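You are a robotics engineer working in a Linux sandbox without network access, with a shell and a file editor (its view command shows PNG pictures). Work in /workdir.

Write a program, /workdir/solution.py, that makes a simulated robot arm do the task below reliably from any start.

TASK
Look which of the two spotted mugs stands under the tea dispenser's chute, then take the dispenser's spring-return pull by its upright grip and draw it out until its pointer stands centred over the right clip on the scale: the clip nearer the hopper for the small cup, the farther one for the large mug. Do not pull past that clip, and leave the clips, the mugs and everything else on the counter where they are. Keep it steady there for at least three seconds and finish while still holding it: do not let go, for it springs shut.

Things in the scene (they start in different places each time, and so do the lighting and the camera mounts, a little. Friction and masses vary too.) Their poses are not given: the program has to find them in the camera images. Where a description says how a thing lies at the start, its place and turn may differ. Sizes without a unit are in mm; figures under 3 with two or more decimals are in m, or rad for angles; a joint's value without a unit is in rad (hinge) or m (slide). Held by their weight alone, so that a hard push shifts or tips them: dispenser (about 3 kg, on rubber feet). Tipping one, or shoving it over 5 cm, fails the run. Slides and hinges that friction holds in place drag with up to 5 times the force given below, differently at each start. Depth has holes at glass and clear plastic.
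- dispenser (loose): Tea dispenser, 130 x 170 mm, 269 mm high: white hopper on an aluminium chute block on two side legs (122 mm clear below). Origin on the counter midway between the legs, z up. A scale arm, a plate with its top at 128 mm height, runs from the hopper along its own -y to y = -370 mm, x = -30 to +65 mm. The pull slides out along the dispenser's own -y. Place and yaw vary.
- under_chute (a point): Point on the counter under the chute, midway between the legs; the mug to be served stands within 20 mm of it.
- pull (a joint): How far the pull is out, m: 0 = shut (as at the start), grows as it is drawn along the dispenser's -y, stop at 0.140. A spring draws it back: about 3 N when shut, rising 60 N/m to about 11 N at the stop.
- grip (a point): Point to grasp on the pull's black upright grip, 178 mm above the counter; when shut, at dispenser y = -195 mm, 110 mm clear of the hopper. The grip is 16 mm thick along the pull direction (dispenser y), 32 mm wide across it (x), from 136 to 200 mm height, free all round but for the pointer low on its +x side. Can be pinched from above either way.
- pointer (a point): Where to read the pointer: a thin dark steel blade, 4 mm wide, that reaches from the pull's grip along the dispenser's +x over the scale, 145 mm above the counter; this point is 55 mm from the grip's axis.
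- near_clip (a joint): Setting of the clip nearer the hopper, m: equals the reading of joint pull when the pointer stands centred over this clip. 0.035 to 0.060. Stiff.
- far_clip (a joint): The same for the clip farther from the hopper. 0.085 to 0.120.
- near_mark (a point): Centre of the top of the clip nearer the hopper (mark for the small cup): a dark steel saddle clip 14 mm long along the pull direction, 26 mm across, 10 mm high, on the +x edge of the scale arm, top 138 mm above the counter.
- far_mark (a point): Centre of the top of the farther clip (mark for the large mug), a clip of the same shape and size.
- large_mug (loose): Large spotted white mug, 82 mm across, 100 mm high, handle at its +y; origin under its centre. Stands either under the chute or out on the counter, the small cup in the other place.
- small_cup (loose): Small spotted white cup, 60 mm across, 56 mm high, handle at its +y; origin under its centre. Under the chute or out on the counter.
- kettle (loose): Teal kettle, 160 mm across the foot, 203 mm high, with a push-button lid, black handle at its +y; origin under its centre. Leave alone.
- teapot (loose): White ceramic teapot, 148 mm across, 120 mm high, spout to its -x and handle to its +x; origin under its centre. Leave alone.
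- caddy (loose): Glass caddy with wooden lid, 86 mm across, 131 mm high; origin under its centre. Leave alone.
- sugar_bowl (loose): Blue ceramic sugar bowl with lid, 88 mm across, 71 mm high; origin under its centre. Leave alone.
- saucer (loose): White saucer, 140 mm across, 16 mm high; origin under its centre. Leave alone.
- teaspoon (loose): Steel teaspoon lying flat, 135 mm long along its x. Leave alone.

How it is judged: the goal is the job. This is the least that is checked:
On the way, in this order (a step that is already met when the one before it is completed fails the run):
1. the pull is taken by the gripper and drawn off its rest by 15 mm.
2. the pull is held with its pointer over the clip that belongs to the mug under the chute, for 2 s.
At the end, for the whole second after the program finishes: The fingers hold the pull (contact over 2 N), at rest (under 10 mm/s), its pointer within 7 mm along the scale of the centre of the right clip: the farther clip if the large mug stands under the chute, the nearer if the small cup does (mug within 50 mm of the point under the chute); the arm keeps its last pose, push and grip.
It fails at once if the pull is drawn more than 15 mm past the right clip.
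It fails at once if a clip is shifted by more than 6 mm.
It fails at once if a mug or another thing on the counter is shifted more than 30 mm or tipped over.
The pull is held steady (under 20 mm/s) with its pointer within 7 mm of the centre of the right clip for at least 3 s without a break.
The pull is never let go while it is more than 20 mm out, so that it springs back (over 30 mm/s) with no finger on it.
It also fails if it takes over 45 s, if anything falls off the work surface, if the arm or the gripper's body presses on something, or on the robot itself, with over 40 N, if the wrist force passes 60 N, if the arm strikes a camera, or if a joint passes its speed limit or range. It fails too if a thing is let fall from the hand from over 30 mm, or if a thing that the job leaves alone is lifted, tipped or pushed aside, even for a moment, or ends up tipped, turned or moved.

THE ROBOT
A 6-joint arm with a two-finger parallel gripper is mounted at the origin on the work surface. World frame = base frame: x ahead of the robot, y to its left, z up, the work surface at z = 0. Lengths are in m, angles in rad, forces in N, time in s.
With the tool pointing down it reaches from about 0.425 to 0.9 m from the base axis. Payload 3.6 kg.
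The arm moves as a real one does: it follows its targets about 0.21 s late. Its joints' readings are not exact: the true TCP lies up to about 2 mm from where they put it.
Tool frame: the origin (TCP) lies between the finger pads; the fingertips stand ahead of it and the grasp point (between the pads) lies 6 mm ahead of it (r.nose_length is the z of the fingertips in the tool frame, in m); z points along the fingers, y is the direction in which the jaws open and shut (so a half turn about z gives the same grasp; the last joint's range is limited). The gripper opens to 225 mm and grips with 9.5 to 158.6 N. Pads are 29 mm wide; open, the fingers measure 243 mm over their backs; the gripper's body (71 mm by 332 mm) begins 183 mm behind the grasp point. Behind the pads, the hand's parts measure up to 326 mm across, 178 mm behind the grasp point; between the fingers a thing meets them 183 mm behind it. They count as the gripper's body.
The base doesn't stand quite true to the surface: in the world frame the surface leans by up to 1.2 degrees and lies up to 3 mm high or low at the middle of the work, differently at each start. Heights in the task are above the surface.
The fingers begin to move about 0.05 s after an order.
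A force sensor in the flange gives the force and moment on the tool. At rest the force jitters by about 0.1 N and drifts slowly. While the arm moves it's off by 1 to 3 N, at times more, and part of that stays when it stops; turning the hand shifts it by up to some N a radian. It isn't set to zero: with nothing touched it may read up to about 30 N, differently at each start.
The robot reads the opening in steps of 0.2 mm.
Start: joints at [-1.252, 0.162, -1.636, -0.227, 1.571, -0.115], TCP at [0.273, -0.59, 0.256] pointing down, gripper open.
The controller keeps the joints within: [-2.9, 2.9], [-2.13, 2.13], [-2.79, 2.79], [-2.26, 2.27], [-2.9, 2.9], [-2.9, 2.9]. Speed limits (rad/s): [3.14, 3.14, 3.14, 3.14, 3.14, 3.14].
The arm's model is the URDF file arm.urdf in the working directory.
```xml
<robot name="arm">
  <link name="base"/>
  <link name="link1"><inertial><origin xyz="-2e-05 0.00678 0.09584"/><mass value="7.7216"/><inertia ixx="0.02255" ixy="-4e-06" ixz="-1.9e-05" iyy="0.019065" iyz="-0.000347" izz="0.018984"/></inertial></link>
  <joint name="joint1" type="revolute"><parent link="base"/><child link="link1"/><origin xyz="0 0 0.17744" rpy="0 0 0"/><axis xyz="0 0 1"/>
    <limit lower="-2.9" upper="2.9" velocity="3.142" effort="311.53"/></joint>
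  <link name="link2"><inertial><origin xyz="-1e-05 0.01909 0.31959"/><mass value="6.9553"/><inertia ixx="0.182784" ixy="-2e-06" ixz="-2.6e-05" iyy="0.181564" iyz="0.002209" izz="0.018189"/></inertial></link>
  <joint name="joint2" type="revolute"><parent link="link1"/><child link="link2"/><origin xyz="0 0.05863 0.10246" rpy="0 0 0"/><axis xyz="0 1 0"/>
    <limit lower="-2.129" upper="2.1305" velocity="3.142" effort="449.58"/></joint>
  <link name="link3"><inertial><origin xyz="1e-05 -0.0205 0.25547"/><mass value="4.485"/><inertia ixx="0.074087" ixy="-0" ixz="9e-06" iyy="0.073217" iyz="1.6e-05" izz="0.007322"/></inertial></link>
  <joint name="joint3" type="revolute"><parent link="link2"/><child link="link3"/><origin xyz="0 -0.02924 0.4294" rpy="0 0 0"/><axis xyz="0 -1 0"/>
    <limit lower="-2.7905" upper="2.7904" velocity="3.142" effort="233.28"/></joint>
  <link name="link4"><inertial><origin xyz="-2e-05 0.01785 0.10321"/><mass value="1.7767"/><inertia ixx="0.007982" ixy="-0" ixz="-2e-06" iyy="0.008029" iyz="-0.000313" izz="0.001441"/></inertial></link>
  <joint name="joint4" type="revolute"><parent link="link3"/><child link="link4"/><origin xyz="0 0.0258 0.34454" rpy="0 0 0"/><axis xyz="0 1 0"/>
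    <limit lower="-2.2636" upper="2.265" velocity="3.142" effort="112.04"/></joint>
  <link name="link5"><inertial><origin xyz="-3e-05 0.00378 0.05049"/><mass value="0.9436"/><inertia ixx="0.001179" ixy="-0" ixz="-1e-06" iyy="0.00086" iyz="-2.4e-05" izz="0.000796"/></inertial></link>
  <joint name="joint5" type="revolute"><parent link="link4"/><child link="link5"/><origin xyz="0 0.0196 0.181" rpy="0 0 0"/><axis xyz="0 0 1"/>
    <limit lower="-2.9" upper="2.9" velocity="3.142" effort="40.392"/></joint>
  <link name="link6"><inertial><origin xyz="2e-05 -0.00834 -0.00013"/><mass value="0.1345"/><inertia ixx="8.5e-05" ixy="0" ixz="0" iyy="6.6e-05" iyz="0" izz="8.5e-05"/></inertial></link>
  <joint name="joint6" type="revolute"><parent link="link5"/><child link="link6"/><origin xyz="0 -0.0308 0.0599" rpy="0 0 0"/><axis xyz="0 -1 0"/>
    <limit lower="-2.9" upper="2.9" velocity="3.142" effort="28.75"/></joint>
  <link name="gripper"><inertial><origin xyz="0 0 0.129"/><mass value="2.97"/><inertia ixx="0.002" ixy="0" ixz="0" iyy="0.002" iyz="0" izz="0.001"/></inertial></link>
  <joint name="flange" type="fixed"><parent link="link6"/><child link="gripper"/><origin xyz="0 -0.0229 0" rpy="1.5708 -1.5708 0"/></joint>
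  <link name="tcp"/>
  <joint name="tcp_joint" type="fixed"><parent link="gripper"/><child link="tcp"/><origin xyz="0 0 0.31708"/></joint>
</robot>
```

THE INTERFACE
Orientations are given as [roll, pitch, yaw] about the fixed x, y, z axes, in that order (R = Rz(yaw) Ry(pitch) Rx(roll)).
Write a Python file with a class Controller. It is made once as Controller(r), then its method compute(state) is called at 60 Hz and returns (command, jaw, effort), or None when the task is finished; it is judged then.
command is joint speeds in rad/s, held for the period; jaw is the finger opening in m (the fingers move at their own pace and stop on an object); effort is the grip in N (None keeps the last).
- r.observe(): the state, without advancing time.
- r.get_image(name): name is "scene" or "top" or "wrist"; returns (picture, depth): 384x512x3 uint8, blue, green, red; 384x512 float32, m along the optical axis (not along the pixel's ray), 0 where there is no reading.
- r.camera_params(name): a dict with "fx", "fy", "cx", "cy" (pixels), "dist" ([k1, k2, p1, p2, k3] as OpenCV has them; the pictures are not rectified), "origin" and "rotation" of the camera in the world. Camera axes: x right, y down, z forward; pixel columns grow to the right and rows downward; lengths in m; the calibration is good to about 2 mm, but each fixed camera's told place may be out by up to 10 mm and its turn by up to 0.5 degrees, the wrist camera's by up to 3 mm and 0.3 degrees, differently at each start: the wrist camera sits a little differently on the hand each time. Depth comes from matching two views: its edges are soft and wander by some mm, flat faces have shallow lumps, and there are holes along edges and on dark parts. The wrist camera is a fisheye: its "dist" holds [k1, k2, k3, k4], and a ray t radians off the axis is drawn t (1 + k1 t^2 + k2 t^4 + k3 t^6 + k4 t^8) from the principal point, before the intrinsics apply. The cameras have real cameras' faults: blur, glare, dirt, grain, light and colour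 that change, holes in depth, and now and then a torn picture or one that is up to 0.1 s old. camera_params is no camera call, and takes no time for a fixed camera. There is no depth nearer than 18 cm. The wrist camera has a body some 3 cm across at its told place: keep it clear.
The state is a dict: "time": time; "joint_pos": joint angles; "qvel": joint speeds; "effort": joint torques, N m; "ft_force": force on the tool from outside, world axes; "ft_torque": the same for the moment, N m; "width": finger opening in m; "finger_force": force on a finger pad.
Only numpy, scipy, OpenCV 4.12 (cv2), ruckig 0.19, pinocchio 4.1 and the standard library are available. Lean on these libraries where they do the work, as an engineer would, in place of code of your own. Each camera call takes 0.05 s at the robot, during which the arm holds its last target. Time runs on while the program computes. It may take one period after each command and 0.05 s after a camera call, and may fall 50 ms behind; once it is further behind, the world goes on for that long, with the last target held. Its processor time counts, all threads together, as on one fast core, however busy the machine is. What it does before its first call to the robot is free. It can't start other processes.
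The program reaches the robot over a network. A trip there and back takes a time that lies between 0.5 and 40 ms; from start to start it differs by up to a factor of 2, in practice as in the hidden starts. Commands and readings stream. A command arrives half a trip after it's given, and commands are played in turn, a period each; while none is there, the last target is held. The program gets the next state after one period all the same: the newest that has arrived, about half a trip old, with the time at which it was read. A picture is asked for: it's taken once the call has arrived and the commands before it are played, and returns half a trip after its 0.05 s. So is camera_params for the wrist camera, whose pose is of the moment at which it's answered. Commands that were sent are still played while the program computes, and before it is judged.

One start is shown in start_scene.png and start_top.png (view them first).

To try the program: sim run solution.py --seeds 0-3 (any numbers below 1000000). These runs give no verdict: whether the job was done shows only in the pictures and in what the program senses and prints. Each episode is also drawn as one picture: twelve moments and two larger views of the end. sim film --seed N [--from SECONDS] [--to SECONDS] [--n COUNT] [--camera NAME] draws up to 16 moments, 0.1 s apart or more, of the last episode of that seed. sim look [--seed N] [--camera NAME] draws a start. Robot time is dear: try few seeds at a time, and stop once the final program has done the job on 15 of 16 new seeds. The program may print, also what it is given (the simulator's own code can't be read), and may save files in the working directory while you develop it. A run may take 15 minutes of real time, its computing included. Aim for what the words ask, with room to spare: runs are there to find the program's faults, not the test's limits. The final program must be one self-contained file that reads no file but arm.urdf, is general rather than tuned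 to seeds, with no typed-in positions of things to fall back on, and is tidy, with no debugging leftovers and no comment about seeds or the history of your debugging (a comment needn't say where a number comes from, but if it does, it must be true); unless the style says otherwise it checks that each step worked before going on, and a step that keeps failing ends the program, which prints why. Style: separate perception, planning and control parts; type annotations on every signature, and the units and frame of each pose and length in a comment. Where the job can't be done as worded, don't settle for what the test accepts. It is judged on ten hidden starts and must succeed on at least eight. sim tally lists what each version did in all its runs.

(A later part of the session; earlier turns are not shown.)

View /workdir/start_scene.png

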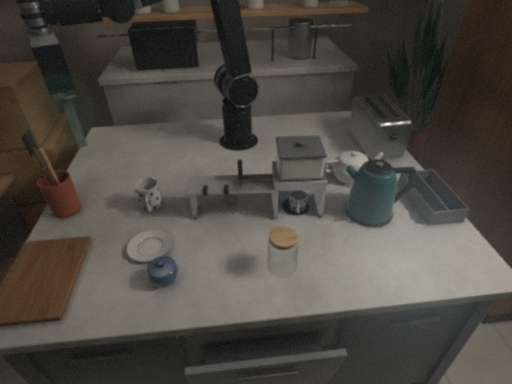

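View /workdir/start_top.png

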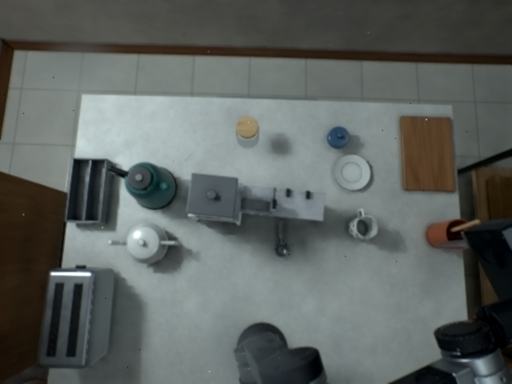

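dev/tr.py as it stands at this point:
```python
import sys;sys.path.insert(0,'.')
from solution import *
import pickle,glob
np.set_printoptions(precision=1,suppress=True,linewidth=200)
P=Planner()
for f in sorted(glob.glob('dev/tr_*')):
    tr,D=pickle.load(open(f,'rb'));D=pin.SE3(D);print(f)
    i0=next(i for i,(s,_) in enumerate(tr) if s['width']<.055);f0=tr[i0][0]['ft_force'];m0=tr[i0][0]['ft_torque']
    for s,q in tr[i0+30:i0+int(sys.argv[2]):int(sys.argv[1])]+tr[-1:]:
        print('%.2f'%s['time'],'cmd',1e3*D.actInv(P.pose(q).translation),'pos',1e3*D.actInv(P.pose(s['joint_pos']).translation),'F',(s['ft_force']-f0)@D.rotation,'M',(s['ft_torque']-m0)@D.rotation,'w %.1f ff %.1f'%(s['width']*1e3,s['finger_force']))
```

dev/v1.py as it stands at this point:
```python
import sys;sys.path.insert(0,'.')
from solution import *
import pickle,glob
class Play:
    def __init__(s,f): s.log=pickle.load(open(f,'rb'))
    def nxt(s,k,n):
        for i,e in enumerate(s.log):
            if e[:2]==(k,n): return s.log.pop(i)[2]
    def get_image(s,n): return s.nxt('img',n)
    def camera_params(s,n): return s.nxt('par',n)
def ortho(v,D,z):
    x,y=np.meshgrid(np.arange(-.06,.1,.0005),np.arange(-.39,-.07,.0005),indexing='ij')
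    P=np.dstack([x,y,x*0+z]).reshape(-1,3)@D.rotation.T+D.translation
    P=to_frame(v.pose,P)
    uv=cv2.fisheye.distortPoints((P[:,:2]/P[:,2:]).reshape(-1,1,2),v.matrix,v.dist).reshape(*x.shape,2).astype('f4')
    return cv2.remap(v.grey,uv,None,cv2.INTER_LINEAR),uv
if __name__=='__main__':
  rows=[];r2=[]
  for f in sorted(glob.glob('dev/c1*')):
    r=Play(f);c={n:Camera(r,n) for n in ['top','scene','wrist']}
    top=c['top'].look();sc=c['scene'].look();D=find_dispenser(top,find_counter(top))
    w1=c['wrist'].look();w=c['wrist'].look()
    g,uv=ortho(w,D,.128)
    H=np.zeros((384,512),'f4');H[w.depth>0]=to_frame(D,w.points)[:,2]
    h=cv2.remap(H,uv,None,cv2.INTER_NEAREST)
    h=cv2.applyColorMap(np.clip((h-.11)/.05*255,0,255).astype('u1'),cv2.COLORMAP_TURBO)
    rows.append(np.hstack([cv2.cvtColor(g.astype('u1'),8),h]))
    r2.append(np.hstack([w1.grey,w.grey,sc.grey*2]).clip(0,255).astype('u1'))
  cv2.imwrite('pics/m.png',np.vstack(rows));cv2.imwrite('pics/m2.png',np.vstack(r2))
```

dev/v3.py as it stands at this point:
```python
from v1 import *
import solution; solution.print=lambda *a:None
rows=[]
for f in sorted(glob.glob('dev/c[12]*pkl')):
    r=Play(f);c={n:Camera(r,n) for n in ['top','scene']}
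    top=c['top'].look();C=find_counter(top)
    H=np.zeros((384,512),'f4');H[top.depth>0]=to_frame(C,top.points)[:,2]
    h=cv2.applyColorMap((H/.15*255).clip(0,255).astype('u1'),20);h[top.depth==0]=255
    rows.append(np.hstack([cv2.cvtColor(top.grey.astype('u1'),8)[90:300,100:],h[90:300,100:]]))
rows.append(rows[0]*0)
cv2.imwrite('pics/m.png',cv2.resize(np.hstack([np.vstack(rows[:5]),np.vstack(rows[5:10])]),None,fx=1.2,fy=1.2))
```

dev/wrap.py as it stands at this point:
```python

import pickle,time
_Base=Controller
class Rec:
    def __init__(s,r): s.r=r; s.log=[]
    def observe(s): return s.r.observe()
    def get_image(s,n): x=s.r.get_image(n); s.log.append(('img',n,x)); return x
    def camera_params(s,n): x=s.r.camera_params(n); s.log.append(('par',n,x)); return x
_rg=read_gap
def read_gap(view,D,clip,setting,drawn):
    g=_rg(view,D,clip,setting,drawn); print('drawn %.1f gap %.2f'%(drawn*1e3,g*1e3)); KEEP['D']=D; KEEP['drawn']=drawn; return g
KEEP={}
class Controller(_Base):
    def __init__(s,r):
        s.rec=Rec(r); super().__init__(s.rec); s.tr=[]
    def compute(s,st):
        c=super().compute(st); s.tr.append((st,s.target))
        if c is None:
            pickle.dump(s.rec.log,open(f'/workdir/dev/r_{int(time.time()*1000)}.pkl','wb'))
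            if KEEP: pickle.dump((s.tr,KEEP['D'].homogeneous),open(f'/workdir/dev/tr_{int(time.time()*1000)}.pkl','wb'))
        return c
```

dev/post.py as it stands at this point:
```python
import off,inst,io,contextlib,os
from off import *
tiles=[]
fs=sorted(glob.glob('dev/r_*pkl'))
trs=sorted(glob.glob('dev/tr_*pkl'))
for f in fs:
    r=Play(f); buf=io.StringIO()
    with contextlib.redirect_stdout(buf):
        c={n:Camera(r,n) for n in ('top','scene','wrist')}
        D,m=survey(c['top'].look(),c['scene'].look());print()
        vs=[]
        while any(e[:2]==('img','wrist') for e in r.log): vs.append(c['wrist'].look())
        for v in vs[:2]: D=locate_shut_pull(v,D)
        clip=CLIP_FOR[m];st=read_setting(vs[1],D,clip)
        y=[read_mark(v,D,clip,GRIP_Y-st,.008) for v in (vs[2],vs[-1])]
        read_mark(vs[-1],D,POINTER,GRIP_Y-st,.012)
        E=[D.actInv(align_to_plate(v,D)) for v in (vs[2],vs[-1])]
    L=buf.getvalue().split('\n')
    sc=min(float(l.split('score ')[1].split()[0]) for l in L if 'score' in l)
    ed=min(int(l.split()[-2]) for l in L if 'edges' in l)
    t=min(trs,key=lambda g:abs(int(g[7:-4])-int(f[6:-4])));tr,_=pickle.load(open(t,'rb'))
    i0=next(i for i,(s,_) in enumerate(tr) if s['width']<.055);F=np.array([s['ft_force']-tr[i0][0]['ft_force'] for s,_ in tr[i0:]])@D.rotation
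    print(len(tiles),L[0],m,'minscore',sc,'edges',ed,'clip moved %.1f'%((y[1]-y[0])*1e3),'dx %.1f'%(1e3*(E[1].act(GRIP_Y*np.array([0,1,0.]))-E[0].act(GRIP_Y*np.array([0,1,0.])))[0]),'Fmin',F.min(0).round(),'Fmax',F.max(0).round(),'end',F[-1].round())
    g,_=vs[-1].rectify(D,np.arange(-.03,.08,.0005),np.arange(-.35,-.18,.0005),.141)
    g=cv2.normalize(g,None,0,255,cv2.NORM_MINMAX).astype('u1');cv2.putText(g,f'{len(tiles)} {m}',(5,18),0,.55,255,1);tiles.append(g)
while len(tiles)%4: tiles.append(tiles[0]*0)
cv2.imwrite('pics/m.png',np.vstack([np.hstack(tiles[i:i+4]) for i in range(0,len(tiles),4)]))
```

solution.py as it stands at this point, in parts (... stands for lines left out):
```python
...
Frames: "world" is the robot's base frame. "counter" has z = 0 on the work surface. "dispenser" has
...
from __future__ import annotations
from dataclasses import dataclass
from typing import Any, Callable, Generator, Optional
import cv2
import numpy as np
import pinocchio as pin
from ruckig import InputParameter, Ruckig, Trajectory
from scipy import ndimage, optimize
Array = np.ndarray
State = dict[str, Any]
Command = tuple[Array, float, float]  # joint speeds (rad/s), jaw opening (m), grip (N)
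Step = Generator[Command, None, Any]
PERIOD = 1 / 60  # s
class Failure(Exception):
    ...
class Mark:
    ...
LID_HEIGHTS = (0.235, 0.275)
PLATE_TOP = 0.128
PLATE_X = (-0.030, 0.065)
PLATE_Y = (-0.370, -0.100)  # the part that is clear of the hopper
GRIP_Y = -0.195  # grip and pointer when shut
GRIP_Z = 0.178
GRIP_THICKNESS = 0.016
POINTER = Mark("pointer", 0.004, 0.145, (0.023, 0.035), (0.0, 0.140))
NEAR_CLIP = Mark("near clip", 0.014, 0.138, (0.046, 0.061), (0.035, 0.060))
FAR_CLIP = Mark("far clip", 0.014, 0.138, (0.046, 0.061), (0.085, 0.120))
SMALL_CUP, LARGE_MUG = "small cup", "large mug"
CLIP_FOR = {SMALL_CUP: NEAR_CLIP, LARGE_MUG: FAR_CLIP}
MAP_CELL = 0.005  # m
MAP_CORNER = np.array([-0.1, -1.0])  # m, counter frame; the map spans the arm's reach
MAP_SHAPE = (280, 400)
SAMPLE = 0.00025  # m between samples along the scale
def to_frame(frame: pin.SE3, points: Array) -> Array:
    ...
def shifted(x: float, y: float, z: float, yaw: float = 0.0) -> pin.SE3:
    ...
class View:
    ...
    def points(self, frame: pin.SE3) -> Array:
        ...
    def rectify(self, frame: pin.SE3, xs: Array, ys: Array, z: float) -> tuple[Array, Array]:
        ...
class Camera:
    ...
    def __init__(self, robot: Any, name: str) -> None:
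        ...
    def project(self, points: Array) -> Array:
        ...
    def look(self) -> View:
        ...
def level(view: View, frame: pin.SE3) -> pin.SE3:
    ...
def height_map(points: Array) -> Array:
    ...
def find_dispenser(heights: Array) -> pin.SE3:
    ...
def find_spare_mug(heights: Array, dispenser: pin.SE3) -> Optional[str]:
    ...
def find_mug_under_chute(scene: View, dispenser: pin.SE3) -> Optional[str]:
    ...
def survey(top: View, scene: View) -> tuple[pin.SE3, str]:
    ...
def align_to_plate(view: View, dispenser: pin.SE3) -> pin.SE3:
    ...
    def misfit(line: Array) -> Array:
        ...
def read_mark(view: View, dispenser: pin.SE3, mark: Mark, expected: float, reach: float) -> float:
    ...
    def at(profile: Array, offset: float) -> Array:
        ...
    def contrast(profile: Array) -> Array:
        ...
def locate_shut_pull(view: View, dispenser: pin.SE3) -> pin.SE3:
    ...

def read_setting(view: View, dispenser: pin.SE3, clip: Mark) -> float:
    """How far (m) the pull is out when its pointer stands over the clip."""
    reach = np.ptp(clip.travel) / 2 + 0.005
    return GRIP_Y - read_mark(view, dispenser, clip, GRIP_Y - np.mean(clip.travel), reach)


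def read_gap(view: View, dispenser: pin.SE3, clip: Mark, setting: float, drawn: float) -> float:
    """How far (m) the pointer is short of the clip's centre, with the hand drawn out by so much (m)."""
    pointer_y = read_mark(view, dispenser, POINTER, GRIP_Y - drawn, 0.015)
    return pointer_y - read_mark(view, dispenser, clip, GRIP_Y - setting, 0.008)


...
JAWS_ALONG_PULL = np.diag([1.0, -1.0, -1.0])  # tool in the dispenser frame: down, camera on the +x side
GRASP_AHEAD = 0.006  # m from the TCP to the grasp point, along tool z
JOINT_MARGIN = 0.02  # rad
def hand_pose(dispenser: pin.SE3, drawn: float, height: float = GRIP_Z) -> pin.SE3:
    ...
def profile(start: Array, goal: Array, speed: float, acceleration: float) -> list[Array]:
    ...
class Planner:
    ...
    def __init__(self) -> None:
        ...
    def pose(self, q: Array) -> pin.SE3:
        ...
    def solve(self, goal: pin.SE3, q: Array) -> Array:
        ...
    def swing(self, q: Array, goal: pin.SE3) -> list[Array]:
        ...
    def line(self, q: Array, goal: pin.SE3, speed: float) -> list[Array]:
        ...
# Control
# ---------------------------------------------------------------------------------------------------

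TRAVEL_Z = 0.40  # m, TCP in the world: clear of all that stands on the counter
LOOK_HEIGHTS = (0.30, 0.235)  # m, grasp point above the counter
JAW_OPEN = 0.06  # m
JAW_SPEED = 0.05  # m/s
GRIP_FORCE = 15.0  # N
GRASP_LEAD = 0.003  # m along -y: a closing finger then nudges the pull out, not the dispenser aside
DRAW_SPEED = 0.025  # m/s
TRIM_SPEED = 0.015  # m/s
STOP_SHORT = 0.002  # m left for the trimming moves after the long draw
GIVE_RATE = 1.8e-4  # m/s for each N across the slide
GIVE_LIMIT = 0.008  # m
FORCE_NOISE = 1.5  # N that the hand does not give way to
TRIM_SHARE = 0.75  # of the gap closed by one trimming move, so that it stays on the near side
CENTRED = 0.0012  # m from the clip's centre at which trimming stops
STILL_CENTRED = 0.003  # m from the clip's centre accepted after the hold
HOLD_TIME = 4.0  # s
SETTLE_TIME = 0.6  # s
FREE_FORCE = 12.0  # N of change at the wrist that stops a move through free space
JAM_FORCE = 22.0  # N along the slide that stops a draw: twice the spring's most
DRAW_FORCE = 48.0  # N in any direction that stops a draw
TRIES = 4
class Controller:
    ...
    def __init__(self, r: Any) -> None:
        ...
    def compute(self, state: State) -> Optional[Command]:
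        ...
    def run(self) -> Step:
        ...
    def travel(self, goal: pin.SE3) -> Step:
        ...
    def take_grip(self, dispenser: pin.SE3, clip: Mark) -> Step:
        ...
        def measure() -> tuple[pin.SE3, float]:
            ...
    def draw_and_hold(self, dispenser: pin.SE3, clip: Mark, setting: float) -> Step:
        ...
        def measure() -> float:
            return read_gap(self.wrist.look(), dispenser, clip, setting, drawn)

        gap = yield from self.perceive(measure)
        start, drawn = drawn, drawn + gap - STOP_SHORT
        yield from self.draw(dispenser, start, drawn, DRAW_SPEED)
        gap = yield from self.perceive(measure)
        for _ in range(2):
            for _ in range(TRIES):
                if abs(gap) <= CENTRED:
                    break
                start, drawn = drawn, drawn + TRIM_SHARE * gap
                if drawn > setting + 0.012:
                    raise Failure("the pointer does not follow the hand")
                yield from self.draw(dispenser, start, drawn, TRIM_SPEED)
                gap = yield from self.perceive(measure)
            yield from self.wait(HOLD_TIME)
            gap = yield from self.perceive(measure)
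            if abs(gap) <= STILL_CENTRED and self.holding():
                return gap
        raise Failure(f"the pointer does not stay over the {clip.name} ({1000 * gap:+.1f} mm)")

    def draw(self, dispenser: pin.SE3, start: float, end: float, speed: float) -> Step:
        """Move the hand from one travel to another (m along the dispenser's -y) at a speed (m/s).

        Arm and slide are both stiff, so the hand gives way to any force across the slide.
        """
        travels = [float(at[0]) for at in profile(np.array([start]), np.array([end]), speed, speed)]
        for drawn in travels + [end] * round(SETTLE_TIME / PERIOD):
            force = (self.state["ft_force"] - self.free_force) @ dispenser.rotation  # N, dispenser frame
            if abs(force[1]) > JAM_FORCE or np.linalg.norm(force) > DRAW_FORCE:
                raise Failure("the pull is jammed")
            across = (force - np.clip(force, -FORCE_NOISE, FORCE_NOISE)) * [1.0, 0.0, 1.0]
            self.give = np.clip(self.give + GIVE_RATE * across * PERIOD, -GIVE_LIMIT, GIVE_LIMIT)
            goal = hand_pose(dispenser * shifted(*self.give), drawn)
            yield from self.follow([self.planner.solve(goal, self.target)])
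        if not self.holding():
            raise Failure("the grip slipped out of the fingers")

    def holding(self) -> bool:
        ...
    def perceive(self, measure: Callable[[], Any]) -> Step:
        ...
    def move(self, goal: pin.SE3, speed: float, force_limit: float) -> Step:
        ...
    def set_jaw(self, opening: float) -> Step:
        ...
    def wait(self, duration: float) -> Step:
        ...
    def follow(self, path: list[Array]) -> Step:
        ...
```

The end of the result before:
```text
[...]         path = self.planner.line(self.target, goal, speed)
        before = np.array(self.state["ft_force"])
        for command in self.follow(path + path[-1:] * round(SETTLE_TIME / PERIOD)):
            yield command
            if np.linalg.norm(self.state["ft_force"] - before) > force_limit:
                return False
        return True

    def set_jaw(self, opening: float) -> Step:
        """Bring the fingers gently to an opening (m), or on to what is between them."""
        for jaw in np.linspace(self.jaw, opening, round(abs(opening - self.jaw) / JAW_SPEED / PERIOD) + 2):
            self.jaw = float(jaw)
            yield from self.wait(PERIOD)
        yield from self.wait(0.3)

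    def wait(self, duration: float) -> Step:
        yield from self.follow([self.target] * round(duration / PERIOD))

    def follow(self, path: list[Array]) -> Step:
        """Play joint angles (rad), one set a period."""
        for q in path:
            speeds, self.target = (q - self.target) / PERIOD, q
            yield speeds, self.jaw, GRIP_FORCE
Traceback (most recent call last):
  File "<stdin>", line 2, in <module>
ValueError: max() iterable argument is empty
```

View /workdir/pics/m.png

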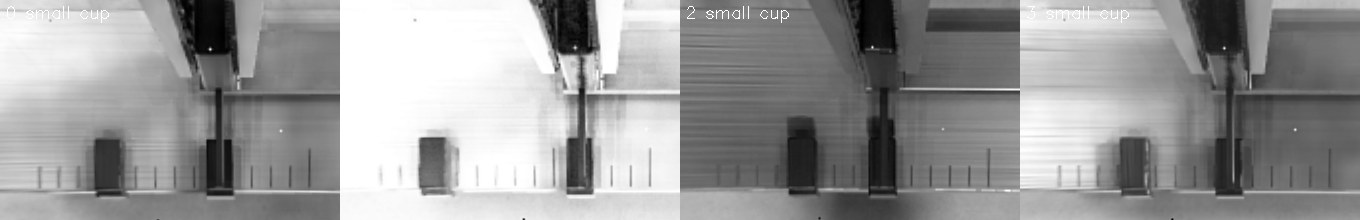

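```bash
cd /workdir; sim tally solution.py; python - <<'E'
import cv2,glob,numpy as np
T=[cv2.resize(cv2.imread(f'pics/look_{s}.png')[110:280,130:330],None,fx=3,fy=3,interpolation=2) for s in (7,8,9)]
cv2.imwrite('pics/m2.png',np.hstack([cv2.normalize(t,None,0,255,cv2.NORM_MINMAX) for t in T]))
T=[]
for s in range(100,116):
    im=cv2.imread(sorted(glob.glob(f'pics/film_*_{s}.png'))[-1])
    a=cv2.GaussianBlur(im[0:225,0:300].astype('f4'),(0,0),.8);b=cv2.GaussianBlur(im[450:675,900:1200].astype('f4'),(0,0),.8)
    b*=np.median(a[120:170])/np.median(b[120:170])
    t=cv2.resize(np.clip(128+3*(b-a),0,255).astype('u1')[50:180,10:290],None,fx=1.7,fy=1.7,interpolation=2);cv2.putText(t,str(s),(5,20),0,.7,(0,0,255),2);T.append(t)
cv2.imwrite('pics/m.png',np.vstack([np.hstack(T[i:i+4]) for i in range(0,16,4)]))
E
```

View /workdir/pics/m.png

View /workdir/pics/m2.png

```text
version 1, dev/cap0.py: 1 runs, on seeds 1; peak wrist force 0 N, highest fall 0 mm, largest shift of a thing to be left alone 0 mm
version 2, dev/run1.py: 3 runs, on seeds 0-2; peak wrist force 5 N, highest fall 0 mm, largest shift of a thing to be left alone 0 mm
version 3, dev/cap2.py: 6 runs, on seeds 6-11; peak wrist force 0 N, highest fall 0 mm, largest shift of a thing to be left alone 0 mm
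version 4, dev/run2.py: 4 runs, on seeds 6-9; peak wrist force 52 N, highest fall 0 mm, largest shift of a thing to be left alone 2 mm
version 5, dev/run2.py: 3 runs, on seeds 6-8; peak wrist force 30 N, highest fall 0 mm, largest shift of a thing to be left alone 2 mm
version 6, dev/run2.py: 4 runs, on seeds 0-2,7; peak wrist force 29 N, highest fall 0 mm, largest shift of a thing to be left alone 0 mm
version 7, solution.py as it stands: 16 runs, on seeds 100-115; peak wrist force 28 N, highest fall 0 mm, largest shift of a thing to be left alone 7 mm
```

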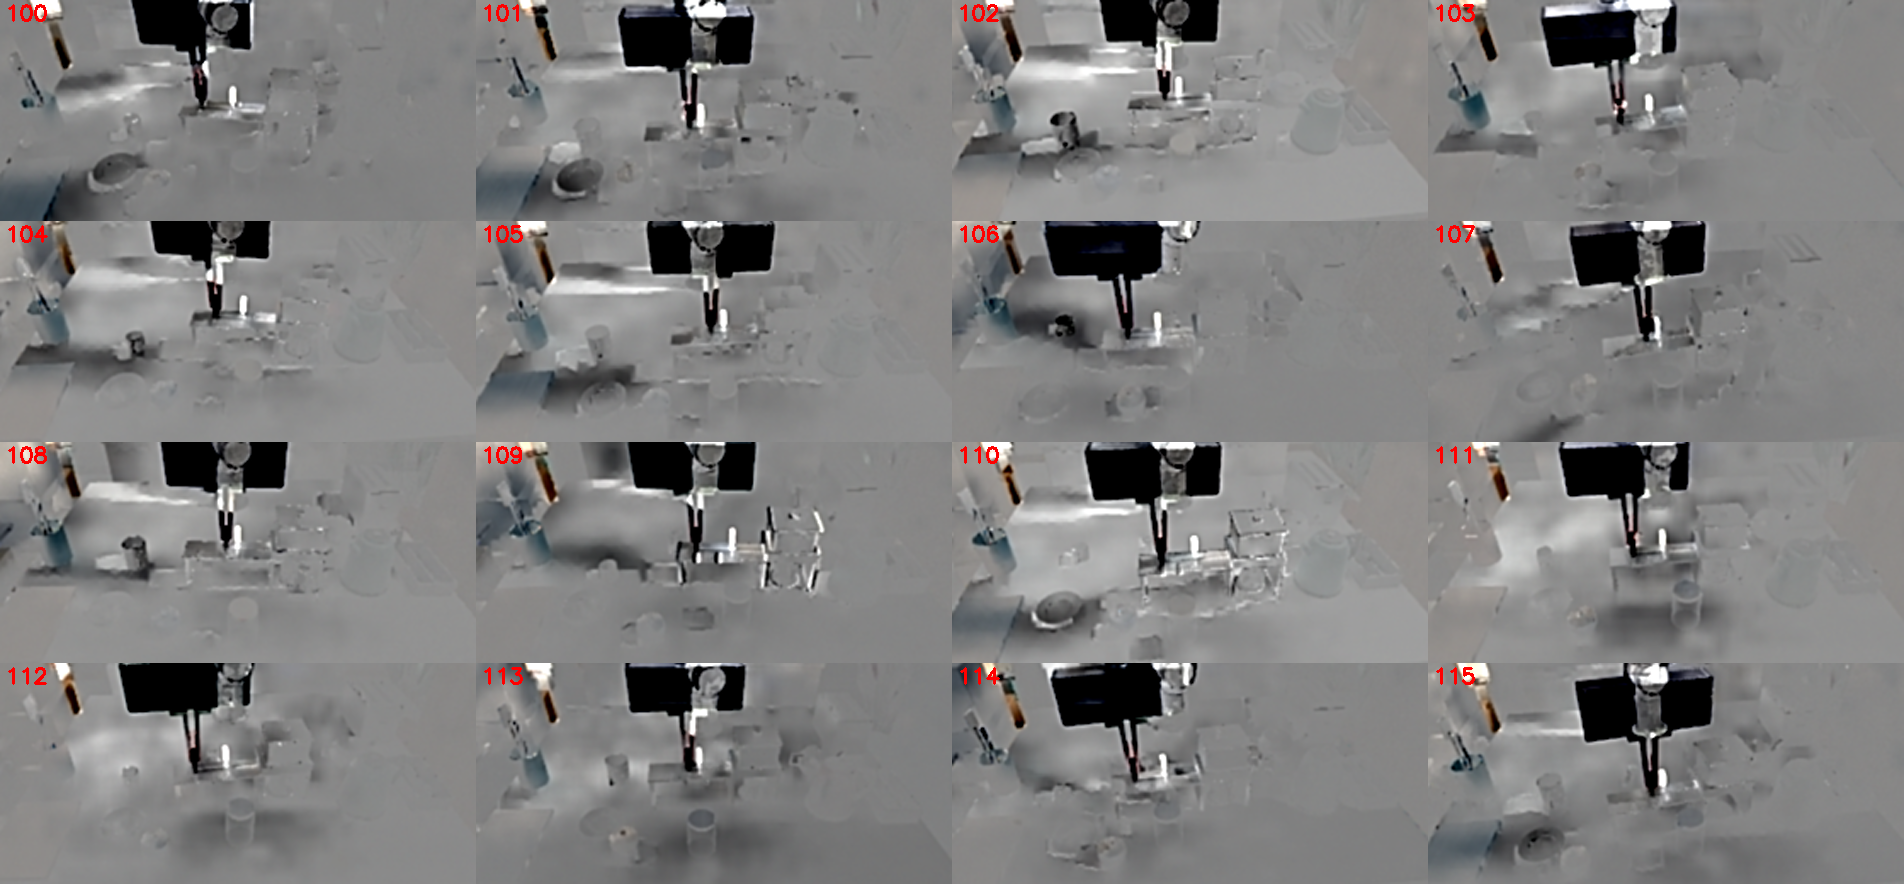

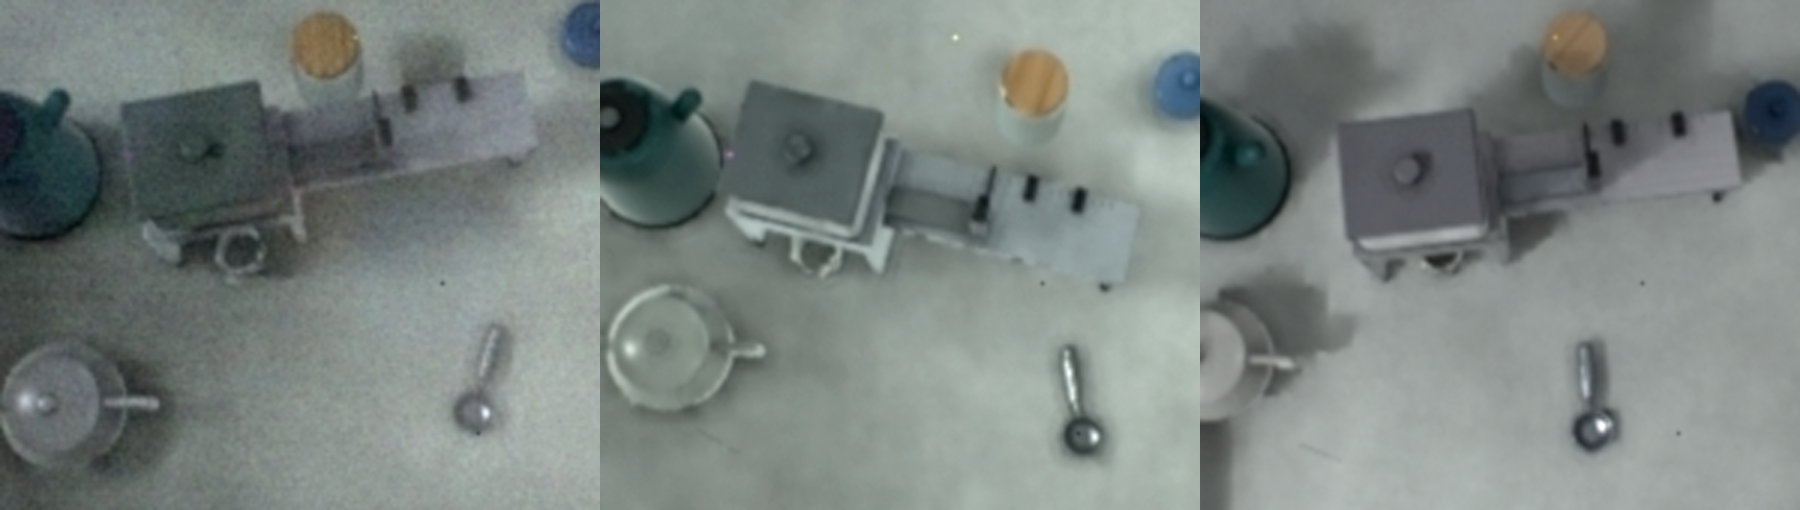

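```bash
cd /workdir; python - <<'E'
s=open('solution.py').read()
def rep(a,b):
    global s
    assert s.count(a)==1,a
    s=s.replace(a,b)
rep('''def read_gap(''','''def read_slip(view: View, dispenser: pin.SE3) -> float:
    """How far (m) the whole dispenser has slid along its -y, from where the scale plate ends."""
    xs = np.arange(PLATE_X[1] - 0.045, PLATE_X[1] - 0.008, 0.001)
    slips = np.arange(-0.02, 0.06, 0.0005)
    beyond = view.rectify(dispenser, xs, PLATE_Y[0] - slips, PLATE_TOP)[1] < PLATE_TOP - 0.03
    if beyond.any(axis=1).mean() < 0.5:
        raise Failure("the wrist camera does not show the end of the scale")
    return float(np.median(slips[beyond.argmax(axis=1)][beyond.any(axis=1)]))


def read_gap(''')
rep('''    return pointer_y - read_mark(view, dispenser, clip, GRIP_Y - setting, 0.008)
''','''    clip_y = read_mark(view, dispenser, clip, GRIP_Y - setting - read_slip(view, dispenser), 0.011)
    return pointer_y - clip_y
''')
rep('''                if drawn > setting + 0.012:
                    raise Failure("the pointer does not follow the hand")''','''                if drawn > setting + OVERTRAVEL:
                    raise Failure("the pointer does not reach the clip: the dispenser slides along")''')
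rep("yield from self.wait(HOLD_TIME)","yield from self.draw(dispenser, drawn, drawn, TRIM_SPEED, HOLD_TIME)")
rep('''speed: float) -> Step:
        """Move the hand from one travel to another (m along the dispenser's -y) at a speed (m/s).

        Arm and slide are both stiff, so the hand gives way to any force across the slide.
''','''speed: float, stay: float = SETTLE_TIME) -> Step:
        """Move the hand from start to end (m along the dispenser's -y) at a speed (m/s), then stay (s).

        Arm and slide are both stiff, so the hand gives way across the slide. It keeps a light push
        downward, without which the spring can drag the dispenser over a slippery counter.
''')
rep("[end] * round(SETTLE_TIME / PERIOD)","[end] * round(stay / PERIOD)")
rep('''            across = (force - np.clip(force, -FORCE_NOISE, FORCE_NOISE)) * [1.0, 0.0, 1.0]
            self.give = np.clip(self.give + GIVE_RATE * across * PERIOD,''','''            excess = np.array([force[0], 0.0, force[2] - PRESS_FORCE])
            excess -= np.clip(excess, -FORCE_NOISE, FORCE_NOISE)
            self.give = np.clip(self.give + GIVE_RATE * excess * PERIOD,''')
rep("GIVE_RATE = ","OVERTRAVEL = 0.025  # m that the hand may go beyond the clip's setting, should the dispenser slide\nPRESS_FORCE = 13.0  # N, downward on the grip\nGIVE_RATE = ")
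rep("GRIP_FORCE = 15.0","GRIP_FORCE = 18.0")
open('solution.py','w').write(s)
w=open('dev/wrap.py').read().replace("print('drawn %.1f gap %.2f'%(drawn*1e3,g*1e3))","print('drawn %.1f gap %.2f slip %.1f'%(drawn*1e3,g*1e3,1e3*read_slip(view,D)))")
open('dev/wrap.py','w').write(w)
E
sed -i 's/read_mark(v,D,clip,GRIP_Y-st,.008)/read_mark(v,D,clip,GRIP_Y-st,.012)/' dev/post.py
mv dev/r_* dev/tr_* dev/old; cat solution.py dev/wrap.py > dev/run2.py; sim run dev/run2.py --seeds 109,110,7; python dev/post.py; python dev/tr.py 40 1500; sim tally | tail -1
```

```text
seed 109: ran (24.96 s, 0.2 s of it while the program computed)
  peaks (forces smoothed over 0.04 s; joint_speed as a share of its limit): {'wrist_N': 35.44, 'joint_speed': 0.32}
  printed:
    The large mug stands under the chute: drawing to the far clip.
    drawn 3.0 gap 103.50 slip -0.5
    drawn 104.5 gap 5.75 slip -1.0
    drawn 108.8 gap 0.94 slip 0.0
    drawn 108.8 gap 0.94 slip 0.0
    Holding at 110.2 mm, pointer +0.9 mm short of the clip's centre.
seed 110: ran (26.26 s, 0.29 s of it while the program computed)
  peaks (forces smoothed over 0.04 s; joint_speed as a share of its limit): {'wrist_N': 35.46, 'joint_speed': 0.32}
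  printed:
    The large mug stands under the chute: drawing to the far clip.
    drawn 3.0 gap 97.75 slip -0.5
    drawn 98.7 gap 6.00 slip -1.5
    drawn 103.2 gap 1.25 slip -2.0
    drawn 104.2 gap 0.56 slip -2.0
    drawn 104.2 gap 0.56 slip -1.0
    Holding at 100.7 mm, pointer +0.6 mm short of the clip's centre.
seed 7: ran (23.75 s, 0.18 s of it while the program computed)
  peaks (forces smoothed over 0.04 s; joint_speed as a share of its limit): {'wrist_N': 35.36, 'joint_speed': 0.32}
  printed:
    The small cup stands under the chute: drawing to the near clip.
    drawn 3.0 gap 42.00 slip -2.0
    drawn 43.0 gap 5.25 slip -2.5
    drawn 46.9 gap 1.31 slip -2.5
    drawn 47.9 gap 0.33 slip -2.0
    drawn 47.9 gap 0.33 slip -2.0
    Holding at 45.0 mm, pointer +0.3 mm short of the clip's centre.
seed 7 drawn, picture: /workdir/pics/film_40_7.png
seed 109 drawn, picture: /workdir/pics/film_40_109.png
seed 110 drawn, picture: /workdir/pics/film_40_110.png
3 run
0 cover 0.82  walls cm2 14.4 23.1  ring 0.167 0.038  ring 0.043 0.028 large mug minscore 1.09 edges 156 clip moved -2.3 dx -0.8 Fmin [-16.  -0.  -4.] Fmax [ 2. 11. 32.] end [ 1. 10. 11.]
1 cover 0.88  walls cm2 14.4 27.2  ring 0.041 0.028  ring 0.135 0.045 large mug minscore 1.1 edges 156 clip moved 0.0 dx -0.6 Fmin [-16.  -0.  -1.] Fmax [11. 10. 31.] end [ 1.  9. 14.]
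2 cover 0.80  walls cm2 1.5 9.0  ring 0.081 0.040 small cup minscore 1.1 edges 160 clip moved 0.0 dx -0.6 Fmin [-15.  -0.  -1.] Fmax [ 3.  7. 33.] end [ 3.  6. 10.]
dev/tr_1799217935262.pkl
10.19 cmd [   0. -198.  184.] pos [   0.4 -197.9  184.5] F [ 0.2  0.1 -0.2] M [ 0. -0. -0.] w 29.9 ff 0.0
10.86 cmd [   0. -198.  184.] pos [   0.3 -197.1  184.5] F [ 1.8  3.5 -3.3] M [ 1.1 -0.7  0.1] w 16.0 ff 18.0
11.73 cmd [  -0.1 -200.6  183. ] pos [   0.6 -197.5  184.4] F [-6.4  3.4 11.3] M [1.3 2.6 0.1] w 16.0 ff 18.0
12.40 cmd [  -1.3 -213.4  184.3] pos [   1.7 -206.5  183.5] F [-8.3  4.6 28.2] M [1.6 2.9 0. ] w 15.8 ff 18.0
13.07 cmd [  -1.6 -230.1  184.7] pos [   1.3 -223.   183.5] F [-1.9  5.4 11.6] M [1.9 0.3 0.1] w 15.8 ff 18.0
13.73 cmd [  -1.6 -246.7  184.7] pos [   1.2 -239.7  183.4] F [-1.2  5.9 11. ] M [2.3 0.3 0. ] w 15.8 ff 18.0
14.40 cmd [  -1.7 -263.4  184.7] pos [   1.1 -256.1  183.3] F [-1.9  6.3 10.8] M [2.6 0.4 0. ] w 15.8 ff 18.0
15.07 cmd [  -1.8 -280.1  184.6] pos [   1.  -272.6  183.2] F [-0.8  8.4 10.6] M [ 2.9  0.5 -0. ] w 15.8 ff 18.0
15.73 cmd [  -1.8 -294.8  184.6] pos [   0.9 -288.6  183.1] F [-2.   9.3 10.8] M [3.2 0.7 0. ] w 15.8 ff 18.0
16.40 cmd [  -1.9 -299.5  184.5] pos [   0.8 -297.   183. ] F [-2.1  9.5 10.5] M [3.3 0.4 0. ] w 15.8 ff 18.0
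17.07 cmd [  -2.  -299.5  184.4] pos [   0.7 -297.6  183. ] F [-1.2  9.6 10.8] M [3.3 0.1 0. ] w 15.8 ff 18.0
17.94 cmd [  -2.  -301.9  184.4] pos [   0.7 -298.6  183. ] F [-1.5  9.5 12.4] M [ 3.4  0.3 -0. ] w 15.8 ff 18.0
18.61 cmd [  -2.1 -303.8  184.4] pos [   0.7 -301.8  183. ] F [-0.5 10.  10.2] M [ 3.4 -0.2  0. ] w 15.8 ff 18.0
19.48 cmd [  -2.1 -303.8  184.3] pos [   0.6 -301.9  183. ] F [ 0.4 10.  11.1] M [ 3.5 -0.5  0. ] w 15.8 ff 18.0
20.15 cmd [  -2.1 -303.8  184.3] pos [   0.6 -301.9  183. ] F [ 0.7 10.2 11.1] M [ 3.4 -0.6 -0. ] w 15.8 ff 18.0
20.82 cmd [  -2.1 -303.8  184.3] pos [   0.6 -302.   183. ] F [ 0.7 10.  10.9] M [ 3.4 -0.6  0. ] w 15.8 ff 18.0
21.48 cmd [  -2.1 -303.8  184.3] pos [   0.6 -301.9  183. ] F [ 0.7 10.  11. ] M [ 3.4 -0.6  0. ] w 15.8 ff 18.0
22.15 cmd [  -2.1 -303.8  184.3] pos [   0.6 -301.9  183. ] F [ 0.8 10.1 11. ] M [ 3.4 -0.6  0. ] w 15.8 ff 18.0
22.82 cmd [  -2.1 -303.8  184.2] pos [   0.6 -301.9  183. ] F [ 0.6  9.9 11. ] M [ 3.4 -0.6  0. ] w 15.8 ff 18.0
23.38 cmd [  -2.1 -303.8  184.2] pos [   0.6 -301.9  183. ] F [ 0.9 10.2 10.8] M [ 3.4 -0.6  0. ] w 15.8 ff 18.0
dev/tr_1799217935510.pkl
10.18 cmd [   0. -198.  184.] pos [   0.4 -198.4  184.5] F [ 0.1 -0.1 -0.2] M [-0. -0. -0.] w 30.3 ff 0.0
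10.85 cmd [   0. -198.  184.] pos [   0.4 -197.9  184.5] F [ 0.3  2.9 -0.2] M [ 1.1 -0.1 -0.1] w 16.0 ff 18.0
11.72 cmd [  -0.1 -200.4  183.1] pos [   0.5 -197.9  184.4] F [-5.3  3.4  8.7] M [ 1.3  1.9 -0.2] w 16.0 ff 18.0
12.38 cmd [  -1.  -213.   183.4] pos [   0.8 -204.5  184.3] F [-12.1   4.1  23.7] M [ 1.6  4.3 -0.4] w 16.0 ff 18.0
13.05 cmd [  -2.5 -229.7  185.2] pos [   0.9 -221.1  184.1] F [-15.3   4.9  28.8] M [ 1.9  5.3 -0.3] w 16.0 ff 18.0
13.72 cmd [  -3.1 -246.3  185.6] pos [   0.1 -238.   184.2] F [-1.7  6.1  9.6] M [ 2.2  0.4 -0.4] w 16.0 ff 18.0
14.38 cmd [  -2.8 -263.   184.7] pos [  -0.6 -254.3  184.2] F [ 8.   6.8 -0.1] M [ 2.4 -3.1 -0.4] w 16.0 ff 18.0
15.05 cmd [  -2.  -279.7  183.4] pos [  -1.5 -270.2  184.1] F [9.4 7.9 9.6] M [ 2.7 -3.7 -0.4] w 16.0 ff 18.0
15.72 cmd [  -1.2 -291.7  184. ] pos [  -0.7 -284.7  183.9] F [ 4.8  9.  20.1] M [ 3.1 -1.8 -0.4] w 16.0 ff 18.0
16.38 cmd [  -1.2 -293.7  184.5] pos [  -0.6 -289.8  183.9] F [ 1.   9.4 16.3] M [ 3.2 -0.3 -0.3] w 16.0 ff 18.0
17.25 cmd [  -1.2 -293.9  184.6] pos [  -0.6 -289.9  183.9] F [ 0.5  9.2 14.9] M [ 3.2 -0.2 -0.3] w 16.0 ff 18.0
17.92 cmd [  -1.1 -297.5  184.6] pos [  -0.6 -292.2  183.9] F [-0.1  9.5 13.7] M [ 3.3 -0.1 -0.4] w 16.0 ff 18.0
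18.58 cmd [  -1.1 -298.2  184.6] pos [  -0.5 -294.4  183.9] F [-1.4  9.  14.6] M [ 3.4  0.4 -0.4] w 16.0 ff 18.0
19.45 cmd [  -1.2 -298.6  184.7] pos [  -0.5 -294.4  183.9] F [-1.2  9.  14.4] M [ 3.4  0.4 -0.4] w 16.0 ff 18.0
20.12 cmd [  -1.2 -299.2  184.7] pos [  -0.7 -295.3  183.9] F [ 0.5  9.1 13.5] M [ 3.4 -0.3 -0.4] w 16.0 ff 18.0
20.98 cmd [  -1.2 -299.2  184.7] pos [  -0.6 -295.3  183.9] F [ 0.6  9.  13. ] M [ 3.4 -0.4 -0.4] w 16.0 ff 18.0
21.65 cmd [  -1.2 -299.2  184.7] pos [  -0.7 -295.3  183.9] F [ 0.8  9.  13.4] M [ 3.4 -0.4 -0.4] w 16.0 ff 18.0
22.32 cmd [  -1.2 -299.2  184.7] pos [  -0.7 -295.3  183.9] F [ 0.6  9.1 13.4] M [ 3.4 -0.4 -0.4] w 16.0 ff 18.0
22.98 cmd [  -1.2 -299.2  184.7] pos [  -0.7 -295.3  183.9] F [ 0.8  9.  13.5] M [ 3.4 -0.4 -0.4] w 16.0 ff 18.0
23.65 cmd [  -1.2 -299.2  184.7] pos [  -0.7 -295.3  183.9] F [ 0.7  9.2 13.5] M [ 3.4 -0.4 -0.4] w 16.0 ff 18.0
24.32 cmd [  -1.2 -299.2  184.7] pos [  -0.7 -295.3  183.9] F [ 0.7  9.  13.4] M [ 3.4 -0.4 -0.4] w 16.0 ff 18.0
24.70 cmd [  -1.2 -299.2  184.7] pos [  -0.6 -295.3  183.9] F [ 1.   9.1 13.7] M [ 3.4 -0.4 -0.4] w 16.0 ff 18.0
dev/tr_1799217935557.pkl
10.01 cmd [   0. -198.  184.] pos [   0.4 -198.   184.5] F [-0.   0.1  0.1] M [-0.  0.  0.] w 30.3 ff 0.0
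10.68 cmd [   0. -198.  184.] pos [   0.3 -197.7  184.5] F [ 0.8  2.7 -0.6] M [ 1.1 -0.3  0. ] w 16.0 ff 18.0
11.53 cmd [  -0.1 -200.4  183.2] pos [   0.5 -197.7  184.4] F [-4.7  2.3 10. ] M [ 1.   2.  -0.1] w 16.0 ff 18.0
12.20 cmd [  -1.  -213.   184.2] pos [   1.3 -204.1  183.8] F [-8.6  3.7 30.4] M [ 1.4  3.1 -0.3] w 16.0 ff 18.0
12.87 cmd [  -1.4 -229.3  185. ] pos [   1.1 -220.5  183.7] F [-2.8  5.7 14. ] M [ 1.8  0.7 -0.3] w 16.0 ff 18.0
13.53 cmd [  -1.5 -237.6  185. ] pos [   1.  -232.4  183.7] F [-1.4  4.8 13.5] M [ 2.   0.5 -0.3] w 16.0 ff 18.0
14.20 cmd [  -1.5 -238.   185. ] pos [   0.9 -234.6  183.7] F [-1.3  5.4 12.8] M [ 2.   0.4 -0.3] w 16.0 ff 18.0
15.06 cmd [  -1.5 -239.   185. ] pos [   0.9 -234.7  183.6] F [-1.6  5.3 12.7] M [ 2.   0.5 -0.3] w 16.0 ff 18.0
15.72 cmd [  -1.6 -241.9  185. ] pos [   0.9 -238.   183.6] F [-0.3  5.3 12.1] M [ 2.1 -0.  -0.3] w 16.0 ff 18.0
16.39 cmd [  -1.6 -241.9  185. ] pos [   0.8 -238.6  183.6] F [-0.6  5.7 12.2] M [ 2.1 -0.  -0.3] w 16.0 ff 18.0
17.26 cmd [  -1.6 -242.9  185. ] pos [   0.9 -239.1  183.6] F [-1.4  5.6 12.3] M [ 2.1  0.4 -0.3] w 16.0 ff 18.0
17.93 cmd [  -1.7 -242.9  185. ] pos [   0.9 -239.5  183.6] F [-2.6  6.  12.3] M [ 2.1  0.7 -0.3] w 16.0 ff 18.0
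18.78 cmd [  -1.8 -242.9  185. ] pos [   0.7 -239.5  183.6] F [ 2.1  5.5 10.2] M [ 2.  -1.1 -0.3] w 16.0 ff 18.0
19.45 cmd [  -1.7 -242.9  184.9] pos [   0.7 -239.6  183.6] F [ 2.6  5.3 10.1] M [ 2.  -1.1 -0.3] w 16.0 ff 18.0
20.12 cmd [  -1.6 -242.9  184.7] pos [   0.7 -239.5  183.6] F [ 2.5  5.6 10.3] M [ 2.  -1.1 -0.3] w 16.0 ff 18.0
20.78 cmd [  -1.5 -242.9  184.6] pos [   0.7 -239.5  183.6] F [ 2.4  5.3 10.2] M [ 2.  -1.1 -0.3] w 16.0 ff 18.0
21.45 cmd [  -1.3 -242.9  184.5] pos [   0.7 -239.5  183.6] F [ 2.5  5.7 10.2] M [ 2.  -1.1 -0.3] w 16.0 ff 18.0
22.12 cmd [  -1.2 -242.9  184.4] pos [   0.7 -239.5  183.6] F [ 2.9  5.3 10.2] M [ 2.  -1.1 -0.3] w 16.0 ff 18.0
22.20 cmd [  -1.2 -242.9  184.4] pos [   0.7 -239.5  183.6] F [ 2.7  5.6 10.3] M [ 2.  -1.1 -0.3] w 16.0 ff 18.0
The program as it stands hasn't run.
```

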